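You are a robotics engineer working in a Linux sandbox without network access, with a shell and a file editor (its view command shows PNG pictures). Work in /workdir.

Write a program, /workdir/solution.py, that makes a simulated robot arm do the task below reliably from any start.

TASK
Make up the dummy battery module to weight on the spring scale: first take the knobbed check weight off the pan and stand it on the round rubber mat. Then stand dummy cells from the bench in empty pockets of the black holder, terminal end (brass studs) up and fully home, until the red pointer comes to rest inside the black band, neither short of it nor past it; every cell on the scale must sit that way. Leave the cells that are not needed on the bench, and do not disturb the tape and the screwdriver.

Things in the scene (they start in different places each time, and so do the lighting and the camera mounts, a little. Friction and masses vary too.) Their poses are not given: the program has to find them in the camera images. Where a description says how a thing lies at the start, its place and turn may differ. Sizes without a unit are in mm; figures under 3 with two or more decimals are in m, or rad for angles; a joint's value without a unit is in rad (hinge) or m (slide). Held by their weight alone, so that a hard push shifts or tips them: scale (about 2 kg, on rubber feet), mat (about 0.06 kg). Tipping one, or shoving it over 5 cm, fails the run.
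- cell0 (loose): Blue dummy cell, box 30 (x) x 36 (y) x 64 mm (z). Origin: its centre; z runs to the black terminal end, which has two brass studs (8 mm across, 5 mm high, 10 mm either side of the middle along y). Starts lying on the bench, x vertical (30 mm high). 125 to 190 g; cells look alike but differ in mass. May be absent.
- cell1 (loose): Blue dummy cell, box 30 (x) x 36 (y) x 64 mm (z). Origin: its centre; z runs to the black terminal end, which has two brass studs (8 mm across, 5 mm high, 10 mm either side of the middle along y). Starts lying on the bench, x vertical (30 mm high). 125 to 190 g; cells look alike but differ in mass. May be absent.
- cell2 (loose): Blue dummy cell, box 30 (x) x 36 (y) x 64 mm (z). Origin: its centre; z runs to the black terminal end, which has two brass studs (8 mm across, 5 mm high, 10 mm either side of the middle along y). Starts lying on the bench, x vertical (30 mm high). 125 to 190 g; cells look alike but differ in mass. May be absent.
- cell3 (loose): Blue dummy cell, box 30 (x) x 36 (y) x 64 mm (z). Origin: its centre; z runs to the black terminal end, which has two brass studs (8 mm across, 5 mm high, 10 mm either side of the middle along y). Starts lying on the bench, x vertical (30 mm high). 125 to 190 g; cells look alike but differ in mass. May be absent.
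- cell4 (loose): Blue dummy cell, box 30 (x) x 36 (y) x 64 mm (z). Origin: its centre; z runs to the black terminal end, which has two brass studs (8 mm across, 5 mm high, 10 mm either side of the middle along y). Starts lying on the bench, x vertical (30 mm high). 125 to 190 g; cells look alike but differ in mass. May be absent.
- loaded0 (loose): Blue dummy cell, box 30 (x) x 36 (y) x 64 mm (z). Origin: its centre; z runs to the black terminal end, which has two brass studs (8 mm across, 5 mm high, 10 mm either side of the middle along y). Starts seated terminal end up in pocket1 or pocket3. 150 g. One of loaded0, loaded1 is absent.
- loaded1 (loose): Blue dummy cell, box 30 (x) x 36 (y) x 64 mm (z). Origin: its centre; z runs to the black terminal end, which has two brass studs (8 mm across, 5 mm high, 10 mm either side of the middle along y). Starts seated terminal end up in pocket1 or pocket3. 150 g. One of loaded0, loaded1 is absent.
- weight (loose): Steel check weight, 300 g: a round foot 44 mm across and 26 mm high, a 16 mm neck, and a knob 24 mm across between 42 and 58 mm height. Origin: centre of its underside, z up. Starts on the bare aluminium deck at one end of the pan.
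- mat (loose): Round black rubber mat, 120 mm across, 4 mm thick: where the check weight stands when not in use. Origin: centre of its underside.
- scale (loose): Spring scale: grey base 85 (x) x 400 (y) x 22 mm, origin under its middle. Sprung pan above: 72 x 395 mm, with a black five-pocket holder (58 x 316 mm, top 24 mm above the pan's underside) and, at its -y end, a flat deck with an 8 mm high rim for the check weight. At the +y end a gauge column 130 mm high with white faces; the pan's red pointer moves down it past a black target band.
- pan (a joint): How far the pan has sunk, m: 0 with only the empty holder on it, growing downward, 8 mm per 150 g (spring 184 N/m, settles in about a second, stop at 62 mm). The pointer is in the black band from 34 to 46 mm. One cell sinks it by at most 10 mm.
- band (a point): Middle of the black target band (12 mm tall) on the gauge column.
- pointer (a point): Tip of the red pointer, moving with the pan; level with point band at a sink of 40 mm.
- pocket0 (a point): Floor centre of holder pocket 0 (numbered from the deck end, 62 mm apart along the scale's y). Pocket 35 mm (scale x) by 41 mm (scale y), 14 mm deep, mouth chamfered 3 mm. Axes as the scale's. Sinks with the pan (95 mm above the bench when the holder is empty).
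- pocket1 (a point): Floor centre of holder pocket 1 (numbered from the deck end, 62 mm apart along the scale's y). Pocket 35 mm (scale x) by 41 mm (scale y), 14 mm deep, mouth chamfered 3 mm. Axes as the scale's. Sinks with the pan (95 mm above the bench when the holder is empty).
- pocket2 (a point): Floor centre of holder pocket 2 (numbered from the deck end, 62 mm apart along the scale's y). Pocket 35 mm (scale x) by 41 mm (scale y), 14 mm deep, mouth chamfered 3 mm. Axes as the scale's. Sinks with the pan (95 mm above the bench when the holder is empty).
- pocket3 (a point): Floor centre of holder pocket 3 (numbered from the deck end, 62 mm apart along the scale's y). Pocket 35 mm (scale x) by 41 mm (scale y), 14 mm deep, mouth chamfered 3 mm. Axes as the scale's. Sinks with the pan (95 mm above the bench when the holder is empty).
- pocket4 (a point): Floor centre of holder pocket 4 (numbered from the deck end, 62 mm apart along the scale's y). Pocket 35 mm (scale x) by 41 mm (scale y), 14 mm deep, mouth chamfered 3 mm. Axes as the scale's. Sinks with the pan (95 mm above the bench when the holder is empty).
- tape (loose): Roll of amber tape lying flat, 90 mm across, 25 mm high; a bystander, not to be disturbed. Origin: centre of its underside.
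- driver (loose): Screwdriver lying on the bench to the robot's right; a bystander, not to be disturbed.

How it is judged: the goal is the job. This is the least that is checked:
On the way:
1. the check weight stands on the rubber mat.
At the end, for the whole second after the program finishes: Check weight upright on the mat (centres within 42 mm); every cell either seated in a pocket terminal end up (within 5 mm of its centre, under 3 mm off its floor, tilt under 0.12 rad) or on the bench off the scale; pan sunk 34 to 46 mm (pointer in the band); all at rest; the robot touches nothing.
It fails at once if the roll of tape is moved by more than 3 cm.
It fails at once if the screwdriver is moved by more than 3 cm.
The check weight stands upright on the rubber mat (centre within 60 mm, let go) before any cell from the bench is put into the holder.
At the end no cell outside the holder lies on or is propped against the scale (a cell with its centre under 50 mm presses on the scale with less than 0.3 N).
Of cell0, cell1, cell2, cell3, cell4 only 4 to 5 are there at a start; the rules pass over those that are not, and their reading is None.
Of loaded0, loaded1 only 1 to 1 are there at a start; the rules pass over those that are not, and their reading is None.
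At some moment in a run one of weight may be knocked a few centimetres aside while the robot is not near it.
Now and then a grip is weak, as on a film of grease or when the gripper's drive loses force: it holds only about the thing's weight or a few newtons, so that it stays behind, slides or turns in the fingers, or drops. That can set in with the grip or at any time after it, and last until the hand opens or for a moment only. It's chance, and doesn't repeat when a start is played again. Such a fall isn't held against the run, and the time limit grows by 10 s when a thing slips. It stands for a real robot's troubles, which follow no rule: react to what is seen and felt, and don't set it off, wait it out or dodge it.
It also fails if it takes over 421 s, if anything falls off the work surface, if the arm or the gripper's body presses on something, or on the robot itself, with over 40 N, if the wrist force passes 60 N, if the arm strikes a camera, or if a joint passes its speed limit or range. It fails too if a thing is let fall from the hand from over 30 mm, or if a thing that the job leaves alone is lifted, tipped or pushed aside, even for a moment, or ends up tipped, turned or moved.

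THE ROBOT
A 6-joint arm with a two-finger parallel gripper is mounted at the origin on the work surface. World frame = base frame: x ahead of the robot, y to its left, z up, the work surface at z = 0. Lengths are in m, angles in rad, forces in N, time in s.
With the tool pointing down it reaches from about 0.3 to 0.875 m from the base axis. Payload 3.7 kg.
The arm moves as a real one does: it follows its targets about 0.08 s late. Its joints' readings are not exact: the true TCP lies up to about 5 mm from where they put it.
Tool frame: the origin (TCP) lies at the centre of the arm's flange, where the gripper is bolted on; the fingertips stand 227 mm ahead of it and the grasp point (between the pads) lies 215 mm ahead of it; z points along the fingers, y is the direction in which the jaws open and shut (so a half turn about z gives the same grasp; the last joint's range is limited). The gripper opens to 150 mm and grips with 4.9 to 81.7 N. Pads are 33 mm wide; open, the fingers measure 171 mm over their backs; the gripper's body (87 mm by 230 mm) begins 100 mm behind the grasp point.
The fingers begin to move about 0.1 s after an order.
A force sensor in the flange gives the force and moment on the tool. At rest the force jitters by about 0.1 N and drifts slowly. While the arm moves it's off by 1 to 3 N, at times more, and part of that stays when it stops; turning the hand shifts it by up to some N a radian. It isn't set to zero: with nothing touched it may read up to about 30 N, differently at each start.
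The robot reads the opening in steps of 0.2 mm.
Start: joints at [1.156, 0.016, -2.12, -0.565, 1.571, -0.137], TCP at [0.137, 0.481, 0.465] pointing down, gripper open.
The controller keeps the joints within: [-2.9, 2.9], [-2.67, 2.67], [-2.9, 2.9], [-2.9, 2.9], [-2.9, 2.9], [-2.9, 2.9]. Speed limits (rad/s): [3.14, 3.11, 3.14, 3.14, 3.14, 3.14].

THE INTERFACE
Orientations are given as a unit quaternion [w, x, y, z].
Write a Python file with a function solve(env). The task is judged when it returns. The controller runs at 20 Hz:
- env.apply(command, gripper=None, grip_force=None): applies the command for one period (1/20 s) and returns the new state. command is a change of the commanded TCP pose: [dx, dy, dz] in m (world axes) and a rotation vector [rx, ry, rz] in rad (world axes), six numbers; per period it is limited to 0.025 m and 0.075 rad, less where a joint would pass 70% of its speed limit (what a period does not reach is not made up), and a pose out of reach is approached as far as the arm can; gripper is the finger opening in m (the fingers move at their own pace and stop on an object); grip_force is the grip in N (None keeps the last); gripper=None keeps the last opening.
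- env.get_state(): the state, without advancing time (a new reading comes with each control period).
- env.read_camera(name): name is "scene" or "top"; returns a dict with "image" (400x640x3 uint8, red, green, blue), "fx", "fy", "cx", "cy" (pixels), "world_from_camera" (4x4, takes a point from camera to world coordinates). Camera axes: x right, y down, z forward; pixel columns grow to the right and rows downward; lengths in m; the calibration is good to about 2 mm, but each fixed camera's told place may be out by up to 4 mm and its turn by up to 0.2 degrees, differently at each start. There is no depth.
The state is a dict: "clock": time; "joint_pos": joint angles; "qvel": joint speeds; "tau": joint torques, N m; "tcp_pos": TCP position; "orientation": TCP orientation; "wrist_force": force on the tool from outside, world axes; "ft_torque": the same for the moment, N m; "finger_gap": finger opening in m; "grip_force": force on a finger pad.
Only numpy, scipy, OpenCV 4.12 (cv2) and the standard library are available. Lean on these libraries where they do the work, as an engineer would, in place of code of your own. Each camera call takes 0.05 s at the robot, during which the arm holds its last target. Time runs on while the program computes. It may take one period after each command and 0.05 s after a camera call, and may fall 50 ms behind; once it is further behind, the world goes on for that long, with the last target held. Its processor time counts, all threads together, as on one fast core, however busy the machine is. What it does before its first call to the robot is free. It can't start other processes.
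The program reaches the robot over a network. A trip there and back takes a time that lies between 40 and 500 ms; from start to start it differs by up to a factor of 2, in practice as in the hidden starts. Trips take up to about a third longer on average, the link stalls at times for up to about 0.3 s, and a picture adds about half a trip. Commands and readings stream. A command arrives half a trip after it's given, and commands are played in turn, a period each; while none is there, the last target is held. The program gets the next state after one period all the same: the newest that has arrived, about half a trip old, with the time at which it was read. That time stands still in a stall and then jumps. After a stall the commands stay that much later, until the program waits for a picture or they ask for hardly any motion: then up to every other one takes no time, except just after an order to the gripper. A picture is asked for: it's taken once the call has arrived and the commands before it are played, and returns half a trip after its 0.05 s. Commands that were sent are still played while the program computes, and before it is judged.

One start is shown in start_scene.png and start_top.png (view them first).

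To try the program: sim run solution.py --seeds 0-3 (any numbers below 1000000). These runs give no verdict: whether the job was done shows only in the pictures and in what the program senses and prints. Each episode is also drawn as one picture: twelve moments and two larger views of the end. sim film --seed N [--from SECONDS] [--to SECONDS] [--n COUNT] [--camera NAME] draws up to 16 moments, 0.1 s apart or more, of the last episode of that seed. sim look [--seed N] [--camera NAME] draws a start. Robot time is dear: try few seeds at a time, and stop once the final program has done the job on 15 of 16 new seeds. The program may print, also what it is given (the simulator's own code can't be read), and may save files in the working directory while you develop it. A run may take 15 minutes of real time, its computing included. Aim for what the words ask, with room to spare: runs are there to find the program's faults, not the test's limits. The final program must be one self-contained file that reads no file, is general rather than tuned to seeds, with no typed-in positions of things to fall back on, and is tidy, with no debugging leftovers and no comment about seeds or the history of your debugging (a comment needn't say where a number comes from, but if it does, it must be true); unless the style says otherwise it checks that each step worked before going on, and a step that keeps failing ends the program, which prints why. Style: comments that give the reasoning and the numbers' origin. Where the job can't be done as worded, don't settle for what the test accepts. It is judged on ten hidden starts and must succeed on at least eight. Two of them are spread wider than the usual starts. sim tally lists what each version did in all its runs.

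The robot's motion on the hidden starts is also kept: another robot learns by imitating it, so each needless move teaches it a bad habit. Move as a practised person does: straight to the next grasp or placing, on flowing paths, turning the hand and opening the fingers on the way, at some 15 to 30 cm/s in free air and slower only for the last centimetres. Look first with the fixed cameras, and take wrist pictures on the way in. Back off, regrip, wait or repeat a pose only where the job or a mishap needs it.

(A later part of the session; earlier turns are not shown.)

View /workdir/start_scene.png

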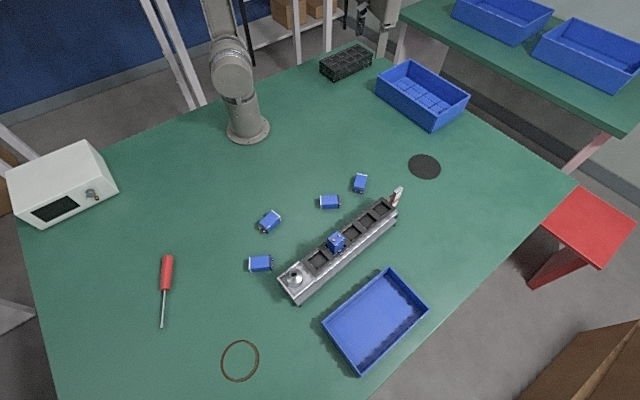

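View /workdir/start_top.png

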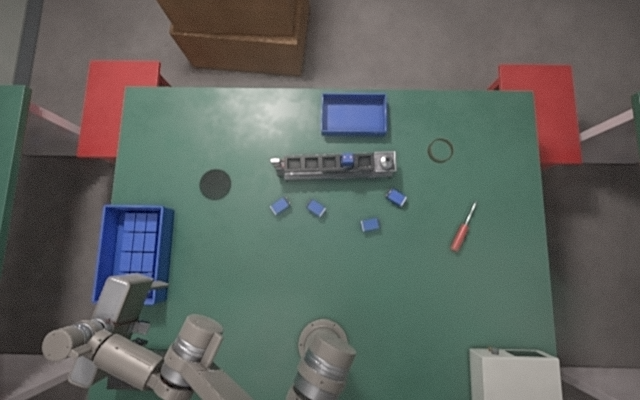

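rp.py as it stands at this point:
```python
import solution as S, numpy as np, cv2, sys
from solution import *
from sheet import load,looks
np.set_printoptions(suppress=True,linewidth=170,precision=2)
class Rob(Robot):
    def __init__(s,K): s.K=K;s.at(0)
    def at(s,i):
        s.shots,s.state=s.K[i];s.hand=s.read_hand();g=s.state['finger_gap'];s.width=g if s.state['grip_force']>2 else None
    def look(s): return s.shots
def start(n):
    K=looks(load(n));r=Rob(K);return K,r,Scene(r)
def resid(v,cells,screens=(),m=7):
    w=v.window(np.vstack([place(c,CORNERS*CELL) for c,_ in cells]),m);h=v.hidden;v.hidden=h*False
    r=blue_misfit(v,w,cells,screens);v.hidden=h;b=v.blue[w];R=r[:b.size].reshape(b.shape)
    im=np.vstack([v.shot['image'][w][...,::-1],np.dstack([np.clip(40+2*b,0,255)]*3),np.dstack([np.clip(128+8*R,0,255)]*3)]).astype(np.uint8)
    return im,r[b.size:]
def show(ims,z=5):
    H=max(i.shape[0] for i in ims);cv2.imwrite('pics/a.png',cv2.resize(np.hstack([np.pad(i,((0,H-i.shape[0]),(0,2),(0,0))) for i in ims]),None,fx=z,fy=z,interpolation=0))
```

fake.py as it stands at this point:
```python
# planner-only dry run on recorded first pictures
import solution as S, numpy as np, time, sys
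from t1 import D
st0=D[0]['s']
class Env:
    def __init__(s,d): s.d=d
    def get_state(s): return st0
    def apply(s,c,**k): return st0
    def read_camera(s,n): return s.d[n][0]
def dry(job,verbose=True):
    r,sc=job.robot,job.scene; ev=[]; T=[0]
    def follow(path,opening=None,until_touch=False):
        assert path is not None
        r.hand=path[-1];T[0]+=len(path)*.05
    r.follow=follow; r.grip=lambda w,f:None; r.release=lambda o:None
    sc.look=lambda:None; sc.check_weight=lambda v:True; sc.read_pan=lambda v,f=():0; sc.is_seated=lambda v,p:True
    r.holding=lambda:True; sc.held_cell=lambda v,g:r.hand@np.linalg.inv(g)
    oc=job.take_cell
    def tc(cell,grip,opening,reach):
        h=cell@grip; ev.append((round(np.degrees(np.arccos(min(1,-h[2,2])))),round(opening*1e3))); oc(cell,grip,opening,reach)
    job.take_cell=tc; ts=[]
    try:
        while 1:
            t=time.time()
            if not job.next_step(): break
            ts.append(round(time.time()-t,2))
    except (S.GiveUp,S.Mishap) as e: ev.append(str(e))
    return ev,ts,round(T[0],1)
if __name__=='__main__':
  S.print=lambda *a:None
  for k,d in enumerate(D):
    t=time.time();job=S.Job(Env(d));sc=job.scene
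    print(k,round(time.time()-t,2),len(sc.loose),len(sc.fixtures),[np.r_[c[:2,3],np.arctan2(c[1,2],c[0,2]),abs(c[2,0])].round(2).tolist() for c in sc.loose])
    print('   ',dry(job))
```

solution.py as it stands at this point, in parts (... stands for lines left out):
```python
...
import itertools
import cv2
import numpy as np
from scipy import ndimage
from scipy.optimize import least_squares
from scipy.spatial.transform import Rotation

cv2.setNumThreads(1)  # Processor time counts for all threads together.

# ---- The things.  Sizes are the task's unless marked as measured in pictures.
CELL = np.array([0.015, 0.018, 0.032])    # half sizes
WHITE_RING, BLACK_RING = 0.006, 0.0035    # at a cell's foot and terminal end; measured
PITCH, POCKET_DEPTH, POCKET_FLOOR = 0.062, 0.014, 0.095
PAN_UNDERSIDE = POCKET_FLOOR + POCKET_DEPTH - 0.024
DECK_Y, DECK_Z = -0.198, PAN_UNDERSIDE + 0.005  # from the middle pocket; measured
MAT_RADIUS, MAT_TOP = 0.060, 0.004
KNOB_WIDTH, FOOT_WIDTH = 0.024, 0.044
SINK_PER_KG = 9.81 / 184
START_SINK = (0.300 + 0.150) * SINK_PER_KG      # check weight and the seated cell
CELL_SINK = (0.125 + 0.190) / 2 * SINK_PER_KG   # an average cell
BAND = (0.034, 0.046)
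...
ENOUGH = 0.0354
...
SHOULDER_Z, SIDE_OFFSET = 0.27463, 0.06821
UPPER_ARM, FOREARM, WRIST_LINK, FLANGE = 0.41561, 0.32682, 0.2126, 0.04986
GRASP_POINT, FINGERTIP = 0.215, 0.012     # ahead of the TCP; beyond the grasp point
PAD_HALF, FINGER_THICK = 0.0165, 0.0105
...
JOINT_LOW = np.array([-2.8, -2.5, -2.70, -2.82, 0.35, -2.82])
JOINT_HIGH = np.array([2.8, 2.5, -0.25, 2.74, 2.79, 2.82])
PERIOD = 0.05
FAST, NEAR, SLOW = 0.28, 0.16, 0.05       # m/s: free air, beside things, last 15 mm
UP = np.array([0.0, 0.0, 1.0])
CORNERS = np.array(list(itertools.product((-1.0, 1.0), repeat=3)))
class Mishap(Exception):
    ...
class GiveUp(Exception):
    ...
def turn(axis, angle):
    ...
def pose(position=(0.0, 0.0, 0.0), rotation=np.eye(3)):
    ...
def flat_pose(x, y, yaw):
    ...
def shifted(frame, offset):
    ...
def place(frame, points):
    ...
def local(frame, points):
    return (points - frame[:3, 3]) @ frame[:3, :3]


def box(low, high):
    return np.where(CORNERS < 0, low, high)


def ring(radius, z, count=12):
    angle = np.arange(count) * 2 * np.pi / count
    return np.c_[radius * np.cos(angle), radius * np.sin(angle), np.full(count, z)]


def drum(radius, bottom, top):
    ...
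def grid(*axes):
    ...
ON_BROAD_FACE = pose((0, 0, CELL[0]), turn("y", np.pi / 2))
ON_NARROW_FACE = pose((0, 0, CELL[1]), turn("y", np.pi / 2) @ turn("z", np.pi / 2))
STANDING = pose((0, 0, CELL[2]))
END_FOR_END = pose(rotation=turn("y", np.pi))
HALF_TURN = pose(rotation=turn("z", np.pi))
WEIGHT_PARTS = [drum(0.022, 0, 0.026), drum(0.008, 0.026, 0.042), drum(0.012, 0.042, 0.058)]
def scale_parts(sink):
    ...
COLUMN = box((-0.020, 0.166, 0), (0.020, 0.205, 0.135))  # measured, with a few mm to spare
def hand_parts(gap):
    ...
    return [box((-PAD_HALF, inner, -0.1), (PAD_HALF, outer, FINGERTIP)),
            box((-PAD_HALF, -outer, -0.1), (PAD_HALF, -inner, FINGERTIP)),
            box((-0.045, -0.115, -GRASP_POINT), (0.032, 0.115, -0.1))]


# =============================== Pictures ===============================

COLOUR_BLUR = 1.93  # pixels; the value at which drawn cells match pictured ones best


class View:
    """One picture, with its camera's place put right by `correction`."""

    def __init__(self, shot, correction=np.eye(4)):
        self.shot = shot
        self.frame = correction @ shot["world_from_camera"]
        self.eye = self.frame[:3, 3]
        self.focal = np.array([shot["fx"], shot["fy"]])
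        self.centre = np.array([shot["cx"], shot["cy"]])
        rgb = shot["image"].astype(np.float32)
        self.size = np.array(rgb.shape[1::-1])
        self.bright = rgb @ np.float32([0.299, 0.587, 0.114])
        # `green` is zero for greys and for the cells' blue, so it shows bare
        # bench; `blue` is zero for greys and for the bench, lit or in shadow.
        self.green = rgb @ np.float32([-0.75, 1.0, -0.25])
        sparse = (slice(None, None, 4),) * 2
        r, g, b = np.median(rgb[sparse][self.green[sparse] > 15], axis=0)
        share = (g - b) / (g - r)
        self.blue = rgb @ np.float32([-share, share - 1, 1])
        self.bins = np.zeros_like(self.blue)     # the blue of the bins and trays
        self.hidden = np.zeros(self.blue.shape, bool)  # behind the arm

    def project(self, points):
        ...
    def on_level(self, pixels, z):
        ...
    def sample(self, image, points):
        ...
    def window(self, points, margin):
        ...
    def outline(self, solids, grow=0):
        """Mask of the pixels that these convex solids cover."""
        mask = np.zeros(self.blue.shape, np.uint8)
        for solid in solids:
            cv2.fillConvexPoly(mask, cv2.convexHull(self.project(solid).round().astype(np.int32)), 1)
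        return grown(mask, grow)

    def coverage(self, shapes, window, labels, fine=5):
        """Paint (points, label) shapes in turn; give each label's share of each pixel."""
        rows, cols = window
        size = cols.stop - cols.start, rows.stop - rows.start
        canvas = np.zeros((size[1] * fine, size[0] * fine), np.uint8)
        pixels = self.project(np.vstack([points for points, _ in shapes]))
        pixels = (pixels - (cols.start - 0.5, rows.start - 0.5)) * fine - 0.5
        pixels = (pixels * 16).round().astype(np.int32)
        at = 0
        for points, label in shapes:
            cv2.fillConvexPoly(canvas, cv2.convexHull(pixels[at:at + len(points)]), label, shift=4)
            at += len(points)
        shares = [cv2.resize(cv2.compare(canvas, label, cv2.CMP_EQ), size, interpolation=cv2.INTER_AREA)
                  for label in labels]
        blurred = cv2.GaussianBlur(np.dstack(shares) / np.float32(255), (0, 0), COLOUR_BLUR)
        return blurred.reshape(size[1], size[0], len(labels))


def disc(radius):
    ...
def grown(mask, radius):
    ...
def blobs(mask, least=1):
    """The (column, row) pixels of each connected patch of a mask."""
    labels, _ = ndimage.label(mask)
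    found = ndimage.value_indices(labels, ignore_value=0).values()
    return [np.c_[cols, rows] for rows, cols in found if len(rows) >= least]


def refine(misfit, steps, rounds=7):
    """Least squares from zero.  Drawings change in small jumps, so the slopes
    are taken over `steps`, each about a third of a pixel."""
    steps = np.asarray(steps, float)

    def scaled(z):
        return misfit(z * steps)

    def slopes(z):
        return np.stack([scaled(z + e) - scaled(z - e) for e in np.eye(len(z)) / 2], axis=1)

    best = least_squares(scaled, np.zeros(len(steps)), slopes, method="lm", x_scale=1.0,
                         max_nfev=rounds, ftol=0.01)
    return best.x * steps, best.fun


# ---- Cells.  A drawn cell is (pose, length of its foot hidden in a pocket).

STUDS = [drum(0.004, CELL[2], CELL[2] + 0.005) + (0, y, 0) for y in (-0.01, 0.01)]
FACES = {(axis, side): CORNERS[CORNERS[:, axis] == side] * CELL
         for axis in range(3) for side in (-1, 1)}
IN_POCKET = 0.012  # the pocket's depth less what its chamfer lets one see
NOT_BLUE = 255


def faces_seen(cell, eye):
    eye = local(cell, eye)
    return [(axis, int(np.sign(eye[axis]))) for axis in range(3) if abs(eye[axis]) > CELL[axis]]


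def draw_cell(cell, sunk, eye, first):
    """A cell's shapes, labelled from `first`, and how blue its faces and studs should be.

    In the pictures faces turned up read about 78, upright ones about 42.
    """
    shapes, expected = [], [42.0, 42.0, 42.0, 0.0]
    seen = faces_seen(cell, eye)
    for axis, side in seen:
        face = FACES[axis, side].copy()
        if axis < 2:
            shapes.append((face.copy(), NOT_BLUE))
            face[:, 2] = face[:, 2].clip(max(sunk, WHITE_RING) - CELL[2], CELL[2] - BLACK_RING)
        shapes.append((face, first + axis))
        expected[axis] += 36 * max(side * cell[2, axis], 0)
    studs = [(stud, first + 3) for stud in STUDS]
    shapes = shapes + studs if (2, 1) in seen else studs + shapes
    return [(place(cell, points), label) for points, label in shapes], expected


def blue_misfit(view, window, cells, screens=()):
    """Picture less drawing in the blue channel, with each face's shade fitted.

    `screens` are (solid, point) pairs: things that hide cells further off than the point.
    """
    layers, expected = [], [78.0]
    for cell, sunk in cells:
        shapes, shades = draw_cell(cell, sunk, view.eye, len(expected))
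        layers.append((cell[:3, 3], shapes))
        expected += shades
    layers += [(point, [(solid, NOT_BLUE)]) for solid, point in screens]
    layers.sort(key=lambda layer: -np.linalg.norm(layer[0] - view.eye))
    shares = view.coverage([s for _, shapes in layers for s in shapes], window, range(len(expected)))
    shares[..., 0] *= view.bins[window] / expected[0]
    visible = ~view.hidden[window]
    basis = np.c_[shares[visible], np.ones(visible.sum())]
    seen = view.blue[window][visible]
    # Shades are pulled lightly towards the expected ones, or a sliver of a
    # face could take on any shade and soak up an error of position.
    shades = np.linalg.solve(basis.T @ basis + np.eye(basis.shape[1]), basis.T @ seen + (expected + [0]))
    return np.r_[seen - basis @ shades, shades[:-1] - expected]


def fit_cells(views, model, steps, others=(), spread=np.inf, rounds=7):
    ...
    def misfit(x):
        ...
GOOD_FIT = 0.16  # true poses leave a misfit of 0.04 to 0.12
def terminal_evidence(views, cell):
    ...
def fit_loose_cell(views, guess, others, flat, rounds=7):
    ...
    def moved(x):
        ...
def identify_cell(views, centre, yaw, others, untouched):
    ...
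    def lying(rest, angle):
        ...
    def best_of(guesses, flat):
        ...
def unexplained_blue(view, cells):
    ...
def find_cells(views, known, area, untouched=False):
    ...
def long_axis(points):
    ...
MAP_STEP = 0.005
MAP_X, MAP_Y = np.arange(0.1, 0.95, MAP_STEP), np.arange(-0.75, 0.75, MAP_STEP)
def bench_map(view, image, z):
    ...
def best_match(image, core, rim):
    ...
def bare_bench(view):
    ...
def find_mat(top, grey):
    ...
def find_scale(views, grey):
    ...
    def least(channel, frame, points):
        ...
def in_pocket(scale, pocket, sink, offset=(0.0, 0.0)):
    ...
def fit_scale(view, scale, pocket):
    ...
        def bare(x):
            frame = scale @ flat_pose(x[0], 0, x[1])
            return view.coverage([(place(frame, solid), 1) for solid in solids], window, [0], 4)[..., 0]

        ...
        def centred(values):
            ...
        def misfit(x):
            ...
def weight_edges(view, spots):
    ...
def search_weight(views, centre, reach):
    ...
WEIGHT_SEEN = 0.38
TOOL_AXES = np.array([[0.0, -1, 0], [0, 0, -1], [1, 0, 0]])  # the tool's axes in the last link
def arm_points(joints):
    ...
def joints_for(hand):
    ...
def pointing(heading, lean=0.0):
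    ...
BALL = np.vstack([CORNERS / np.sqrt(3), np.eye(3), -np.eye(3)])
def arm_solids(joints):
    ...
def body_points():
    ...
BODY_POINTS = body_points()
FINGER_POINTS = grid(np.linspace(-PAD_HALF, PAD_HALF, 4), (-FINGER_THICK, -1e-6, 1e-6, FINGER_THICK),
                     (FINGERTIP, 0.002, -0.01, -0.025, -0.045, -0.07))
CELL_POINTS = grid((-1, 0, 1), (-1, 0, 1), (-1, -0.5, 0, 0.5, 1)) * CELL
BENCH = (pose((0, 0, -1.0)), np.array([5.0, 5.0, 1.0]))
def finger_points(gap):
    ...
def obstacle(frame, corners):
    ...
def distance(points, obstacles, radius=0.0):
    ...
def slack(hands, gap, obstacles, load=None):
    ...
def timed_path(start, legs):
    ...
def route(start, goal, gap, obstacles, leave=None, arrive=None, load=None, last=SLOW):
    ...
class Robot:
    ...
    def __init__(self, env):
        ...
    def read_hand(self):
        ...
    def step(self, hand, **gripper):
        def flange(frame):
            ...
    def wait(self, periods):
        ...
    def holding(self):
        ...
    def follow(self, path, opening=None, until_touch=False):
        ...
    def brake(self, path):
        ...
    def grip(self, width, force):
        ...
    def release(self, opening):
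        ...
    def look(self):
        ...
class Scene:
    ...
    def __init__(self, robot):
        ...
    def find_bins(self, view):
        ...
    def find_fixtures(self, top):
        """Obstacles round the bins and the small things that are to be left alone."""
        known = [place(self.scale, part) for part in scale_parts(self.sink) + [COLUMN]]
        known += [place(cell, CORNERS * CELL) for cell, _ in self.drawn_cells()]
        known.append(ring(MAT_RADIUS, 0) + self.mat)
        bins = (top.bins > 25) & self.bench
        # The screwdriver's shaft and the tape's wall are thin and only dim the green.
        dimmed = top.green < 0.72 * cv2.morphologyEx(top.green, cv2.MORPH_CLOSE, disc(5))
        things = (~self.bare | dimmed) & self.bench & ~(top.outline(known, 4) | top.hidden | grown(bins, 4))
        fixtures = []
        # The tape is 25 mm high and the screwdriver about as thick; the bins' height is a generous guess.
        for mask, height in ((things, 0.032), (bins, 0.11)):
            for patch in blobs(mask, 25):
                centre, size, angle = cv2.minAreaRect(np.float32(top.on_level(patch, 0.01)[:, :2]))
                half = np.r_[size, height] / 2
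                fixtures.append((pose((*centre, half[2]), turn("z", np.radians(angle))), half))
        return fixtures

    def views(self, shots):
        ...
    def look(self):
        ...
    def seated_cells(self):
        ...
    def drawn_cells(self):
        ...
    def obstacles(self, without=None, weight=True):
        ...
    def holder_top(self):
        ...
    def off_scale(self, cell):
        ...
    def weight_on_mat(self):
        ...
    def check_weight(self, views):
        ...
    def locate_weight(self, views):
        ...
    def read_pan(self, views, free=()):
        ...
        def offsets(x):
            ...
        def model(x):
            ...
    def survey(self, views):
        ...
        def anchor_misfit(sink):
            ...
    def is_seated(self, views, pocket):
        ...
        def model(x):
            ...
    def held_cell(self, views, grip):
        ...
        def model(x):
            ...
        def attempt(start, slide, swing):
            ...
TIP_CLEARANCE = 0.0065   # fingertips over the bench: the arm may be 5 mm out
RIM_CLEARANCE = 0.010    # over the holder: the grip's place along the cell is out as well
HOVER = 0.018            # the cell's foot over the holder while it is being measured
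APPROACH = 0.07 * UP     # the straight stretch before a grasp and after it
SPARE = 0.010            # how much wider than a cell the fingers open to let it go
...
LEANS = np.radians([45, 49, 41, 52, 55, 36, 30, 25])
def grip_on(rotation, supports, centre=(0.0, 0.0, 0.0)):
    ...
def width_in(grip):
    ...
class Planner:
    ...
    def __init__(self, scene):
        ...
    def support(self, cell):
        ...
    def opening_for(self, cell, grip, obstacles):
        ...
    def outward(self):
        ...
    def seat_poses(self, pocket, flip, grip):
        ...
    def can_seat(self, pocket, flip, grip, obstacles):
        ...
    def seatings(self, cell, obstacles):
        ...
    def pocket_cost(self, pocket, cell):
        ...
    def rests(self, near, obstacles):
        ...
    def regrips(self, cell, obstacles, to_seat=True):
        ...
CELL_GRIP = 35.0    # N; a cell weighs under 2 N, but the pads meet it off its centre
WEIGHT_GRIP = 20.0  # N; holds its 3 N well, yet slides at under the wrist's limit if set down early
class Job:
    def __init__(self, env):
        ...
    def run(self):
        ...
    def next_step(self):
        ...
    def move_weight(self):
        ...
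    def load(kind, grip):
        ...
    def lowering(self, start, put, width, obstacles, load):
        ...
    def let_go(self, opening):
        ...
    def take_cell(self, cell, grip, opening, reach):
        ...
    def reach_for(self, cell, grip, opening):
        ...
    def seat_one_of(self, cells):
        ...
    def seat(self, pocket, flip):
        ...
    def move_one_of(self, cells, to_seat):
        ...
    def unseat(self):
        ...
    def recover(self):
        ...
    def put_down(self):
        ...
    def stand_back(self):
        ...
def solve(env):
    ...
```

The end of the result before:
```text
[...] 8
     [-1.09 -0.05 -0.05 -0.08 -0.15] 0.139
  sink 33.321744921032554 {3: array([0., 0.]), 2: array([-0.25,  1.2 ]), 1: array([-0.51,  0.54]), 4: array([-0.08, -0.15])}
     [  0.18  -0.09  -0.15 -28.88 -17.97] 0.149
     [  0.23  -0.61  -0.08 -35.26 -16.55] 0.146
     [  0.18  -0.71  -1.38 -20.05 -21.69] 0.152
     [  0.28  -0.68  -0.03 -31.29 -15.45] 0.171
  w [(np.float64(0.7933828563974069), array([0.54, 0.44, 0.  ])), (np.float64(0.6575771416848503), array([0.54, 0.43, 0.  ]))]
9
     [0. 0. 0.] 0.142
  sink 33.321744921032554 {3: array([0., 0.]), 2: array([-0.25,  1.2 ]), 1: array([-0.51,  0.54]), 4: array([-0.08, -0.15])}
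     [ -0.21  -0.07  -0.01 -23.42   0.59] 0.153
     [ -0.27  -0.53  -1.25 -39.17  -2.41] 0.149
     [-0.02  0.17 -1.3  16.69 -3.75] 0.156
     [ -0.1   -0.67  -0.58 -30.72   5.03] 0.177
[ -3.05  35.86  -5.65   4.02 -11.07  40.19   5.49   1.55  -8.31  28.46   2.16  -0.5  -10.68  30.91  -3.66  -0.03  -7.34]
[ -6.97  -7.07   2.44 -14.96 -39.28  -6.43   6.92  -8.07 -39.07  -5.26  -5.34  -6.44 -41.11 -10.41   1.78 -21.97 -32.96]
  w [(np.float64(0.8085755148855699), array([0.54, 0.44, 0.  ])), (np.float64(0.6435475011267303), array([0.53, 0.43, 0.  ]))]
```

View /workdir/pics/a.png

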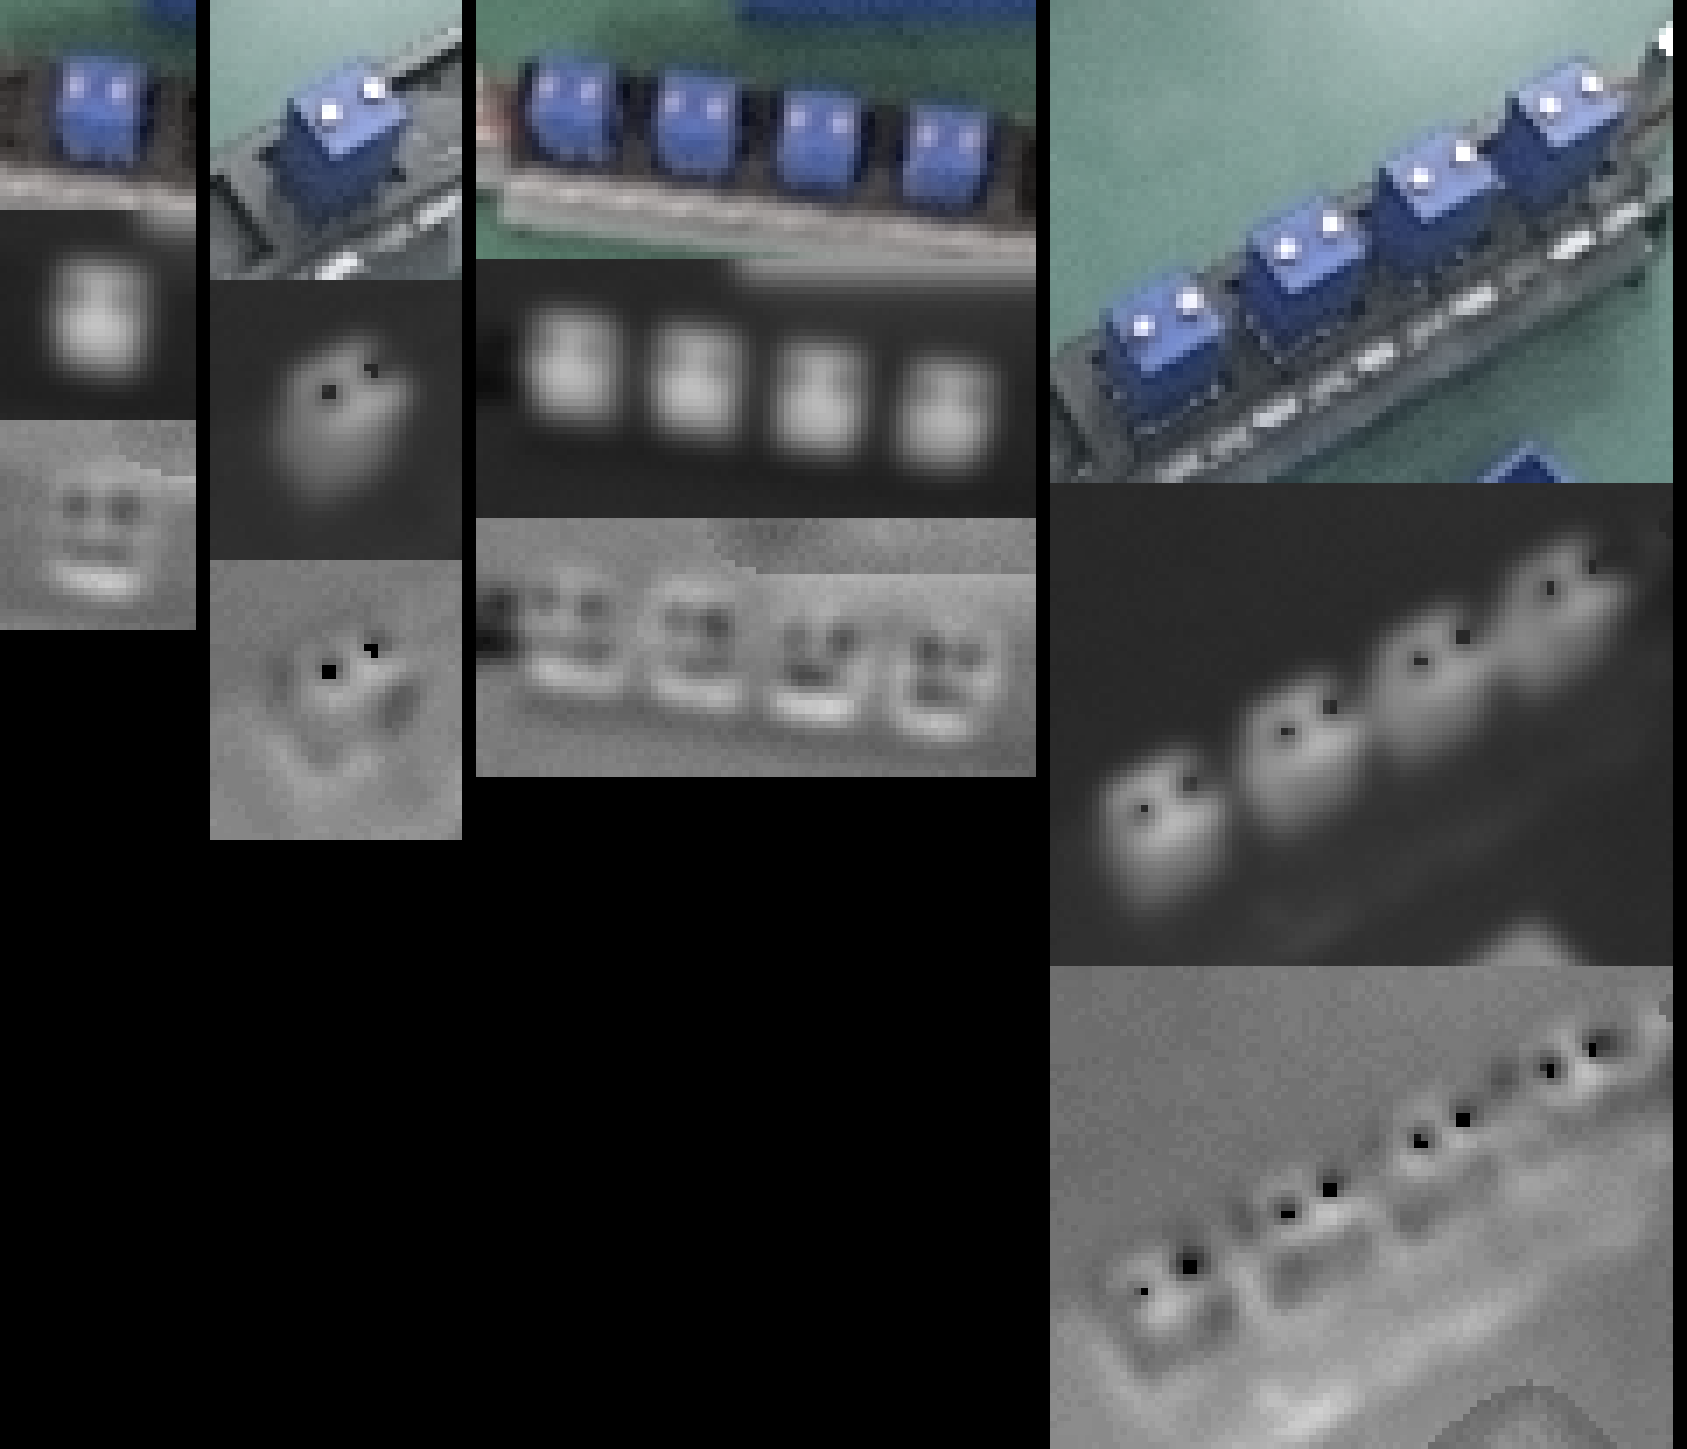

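```bash
cd /workdir; cat > ed.py <<'E'
class Ed:
    def __enter__(e): e.s=open('solution.py').read(); return e
    def __exit__(e,t,*a):
        if t is None: open('solution.py','w').write(e.s)
    def rep(e,a,b):
        assert e.s.count(a)==1,(a,e.s.count(a)); e.s=e.s.replace(a,b)
    def between(e,a,b,new):
        i=e.s.index(a);j=e.s.index(b,i);e.s=e.s[:i]+new+e.s[j:]
E
python3 - <<'E'
from ed import Ed
with Ed() as e:
    e.between("    def coverage(","def disc(",'''    def coverage(self, shapes, window, count):
        """Paint convex (points, label) shapes in turn over a ground of label 0, and give
        each label's share of each pixel, blurred as the camera blurs colour.

        Edges are shaded by distance, on a grid of half pixels, so that the shares
        change smoothly with the pose; OpenCV's polygon fill jumps by whole pixels.
        """
        rows, cols = window
        size = np.array([cols.stop - cols.start, rows.stop - rows.start])
        canvas = np.zeros((2 * size[1], 2 * size[0], count), np.float32)
        canvas[..., 0] = 1
        pixels = self.project(np.vstack([points for points, _ in shapes]))
        pixels = np.float32(2 * (pixels - (cols.start, rows.start)) + 0.5)
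        at = 0
        for points, label in shapes:
            hull = cv2.convexHull(pixels[at:at + len(points)])[:, 0]
            at += len(points)
            x, y, width, height = cv2.boundingRect(hull)
            x0, y0 = max(x, 0), max(y, 0)
            x1, y1 = min(x + width + 1, 2 * size[0]), min(y + height + 1, 2 * size[1])
            if x0 >= x1 or y0 >= y1 or len(hull) < 3:
                continue
            edge = np.concatenate([hull[1:], hull[:1]]) - hull
            edge /= np.hypot(edge[:, :1], edge[:, 1:]) + 1e-9
            outside = ((edge[:, 1:] * (np.arange(x0, x1, dtype=np.float32) - hull[:, :1]))[:, None]
                       + (0.5 - edge[:, :1] * (np.arange(y0, y1, dtype=np.float32) - hull[:, 1:]))[..., None])
            left = np.minimum(np.maximum(outside, 0).sum(0), 1)
            canvas[y0:y1, x0:x1] *= left[..., None]
            if label is not None:
                canvas[y0:y1, x0:x1, label] += 1 - left
        shares = cv2.resize(canvas, size.tolist(), interpolation=cv2.INTER_AREA)
        return cv2.GaussianBlur(shares, (13, 13), COLOUR_BLUR).reshape(size[1], size[0], count)


''')
    e.between("def refine(","# ---- Cells.  A drawn",'''def refine(misfit, steps, rounds=7):
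    """Least squares from zero; `steps` are changes that each move the drawing about equally."""
    steps = np.asarray(steps, float)
    # Starting at one makes the relative step for the slopes a tenth of `steps`.
    best = least_squares(lambda z: misfit((z - 100) * steps), np.full(len(steps), 100.0), method="trf",
                         x_scale=1.0, diff_step=0.002, max_nfev=rounds, ftol=0.004)
    return (best.x - 100) * steps, best.fun


''')
    e.rep("NOT_BLUE = 255\n","")
    e.rep("shapes.append((face.copy(), NOT_BLUE))\n            face","shapes.append((face.copy(), None))\n            face")
    e.rep("[(solid, NOT_BLUE)]","[(solid, None)]")
    e.rep("window, range(len(expected)))","window, len(expected))")
    e.rep("(place(frame, solid), 1) for solid in solids], window, [0], 4)","(place(frame, solid), None) for solid in solids], window, 1)")
    e.rep("""    visible = ~view.hidden[window]
    basis = np.c_[shares[visible], np.ones(visible.sum())]""","""    visible = ~(view.hidden[window] | view.clipped[window])
    # The last two terms take up the tint that the light gives to bench and greys.
    basis = np.c_[shares[visible], view.green[window][visible] / 26, np.ones(visible.sum())]""")
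    e.rep("(expected + [0]))\n    return np.r_[seen - basis @ shades, shades[:-1] - expected]","(expected + [0, 0]))\n    return np.r_[seen - basis @ shades, shades[:-2] - expected]")
    e.rep("        self.bins = np.zeros_like","        self.clipped = rgb[..., 2] > 250         # highlights, whose colour is lost\n        self.bins = np.zeros_like")
    e.rep("def ring(radius, z, count=12)","def ring(radius, z, count=8)")
    e.rep("ring(MAT_RADIUS, 0) + self.mat","ring(MAT_RADIUS, 0, 24) + self.mat")
E
cat > t10.py <<'E'
from rp import *
from fake import Env,D
import time
SC=[]
for d in D:
    t=time.time();r=Robot(Env(d));sc=Scene(r);SC.append((sc,sc.look()));print(round(time.time()-t,2),end=' ')
def ev():
    out=[]
    for sc,V in SC:
        row=[]
        for v in V:
            row.append(fit_cells([v],lambda x:([(in_pocket(sc.scale,sc.anchor,sc.sink,x),S.IN_POCKET)],()),(.001,.001))[1])
        for v in V:
            row.append(fit_loose_cell([v],sc.loose[0],[(c,0) for c in sc.loose[1:]],True)[0])
        out.append(row)
    return np.mean(out,0)*100
def setp(k,v):
    if k=='stud': S.STUDS[:]=[drum(v,.032,.037)+(0,y,0) for y in(-.01,.01)]
    else: setattr(S,k,v)
for k,vals in (('COLOUR_BLUR',(1.85,1.95,2.05,2.15)),('IN_POCKET',(.004,.007,.009,.011,.013)),('BLACK_RING',(.0001,.001,.002,.003,.004)),('WHITE_RING',(.004,.005,.006,.007)),('stud',(.003,.004,.005)),('COLOUR_BLUR',(1.85,1.95,2.05,2.15))):
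    R=[]
    for v in vals: setp(k,v);R.append(ev());print(k,v,R[-1])
    setp(k,vals[np.argmin(np.sum(R,1))])
ims=[]
for sc,V in SC[1:5]:
  for v in V:
    x,_=fit_cells([v],lambda x:([(in_pocket(sc.scale,sc.anchor,sc.sink,x),S.IN_POCKET)],()),(.001,.001))
    im,a=resid(v,[(in_pocket(sc.scale,sc.anchor,sc.sink,x),S.IN_POCKET)]);ims.append(im);print(x*1e3,a)
show(ims,7)
E
OMP_NUM_THREADS=1 python3 t10.py
```

View /workdir/pics/a.png

```text
0.62 0.53 0.56 0.48 0.55 0.49 0.57 0.59 0.56 0.53 0.56 0.47 COLOUR_BLUR 1.85 [9.67 9.61 4.83 4.98]
COLOUR_BLUR 1.95 [9.46 9.82 4.57 4.98]
COLOUR_BLUR 2.05 [ 9.41 10.18  4.6   5.18]
COLOUR_BLUR 2.15 [ 9.49 10.64  4.9   5.52]
IN_POCKET 0.004 [8.81 9.37 4.57 4.98]
IN_POCKET 0.007 [8.88 9.32 4.57 4.98]
IN_POCKET 0.009 [9.06 9.37 4.57 4.98]
IN_POCKET 0.011 [9.31 9.61 4.57 4.98]
IN_POCKET 0.013 [ 9.63 10.06  4.57  4.98]
BLACK_RING 0.0001 [8.37 9.05 6.65 6.39]
BLACK_RING 0.001 [8.45 9.06 5.92 5.78]
BLACK_RING 0.002 [8.57 9.13 5.25 5.21]
BLACK_RING 0.003 [8.72 9.27 4.74 4.95]
BLACK_RING 0.004 [8.91 9.49 4.46 5.08]
WHITE_RING 0.004 [8.64 9.51 6.07 5.74]
WHITE_RING 0.005 [8.67 9.36 5.3  5.19]
WHITE_RING 0.006 [8.72 9.27 4.74 4.95]
WHITE_RING 0.007 [8.8  9.24 4.47 5.05]
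stud 0.003 [ 9.92 11.37  4.48  5.16]
stud 0.004 [8.8  9.24 4.47 5.05]
stud 0.005 [7.72 7.85 4.45 4.93]
COLOUR_BLUR 1.85 [7.83 7.67 4.67 4.92]
COLOUR_BLUR 1.95 [7.72 7.85 4.45 4.93]
COLOUR_BLUR 2.05 [7.82 8.25 4.52 5.14]
COLOUR_BLUR 2.15 [8.09 8.81 4.84 5.5 ]
[-0.03  0.  ] [  0.    10.47   6.36   2.84 -11.75]
[-0.09  0.18] [ -9.63   7.02 -24.78]
[-0.24  0.08] [ 0.    8.47 -0.59  3.05 -9.36]
[-0.17  0.29] [ 19.24 -10.14]
[0.13 0.29] [ 0.   33.13  0.47 10.58 -5.51]
[-0.25  0.63] [  0.   -13.41   9.34   4.08 -11.23]
[ 0.13 -0.1 ] [ 0.   27.16  0.03 13.91 -3.46]
Traceback (most recent call last):
  File "/workdir/t10.py", line 28, in <module>
    im,a=resid(v,[(in_pocket(sc.scale,sc.anchor,sc.sink,x),S.IN_POCKET)]);ims.append(im);print(x*1e3,a)
         ~~~~~^^^^^^^^^^^^^^^^^^^^^^^^^^^^^^^^^^^^^^^^^^^^^^^^^^^^^^^^^^^
  File "/workdir/rp.py", line 14, in resid
    r=blue_misfit(v,w,cells,screens);v.hidden=h;b=v.blue[w];R=r[:b.size].reshape(b.shape)
                                                              ~~~~~~~~~~~~~~~~~~^^^^^^^^^
ValueError: cannot reshape array of size 1393 into shape (41,34)
```

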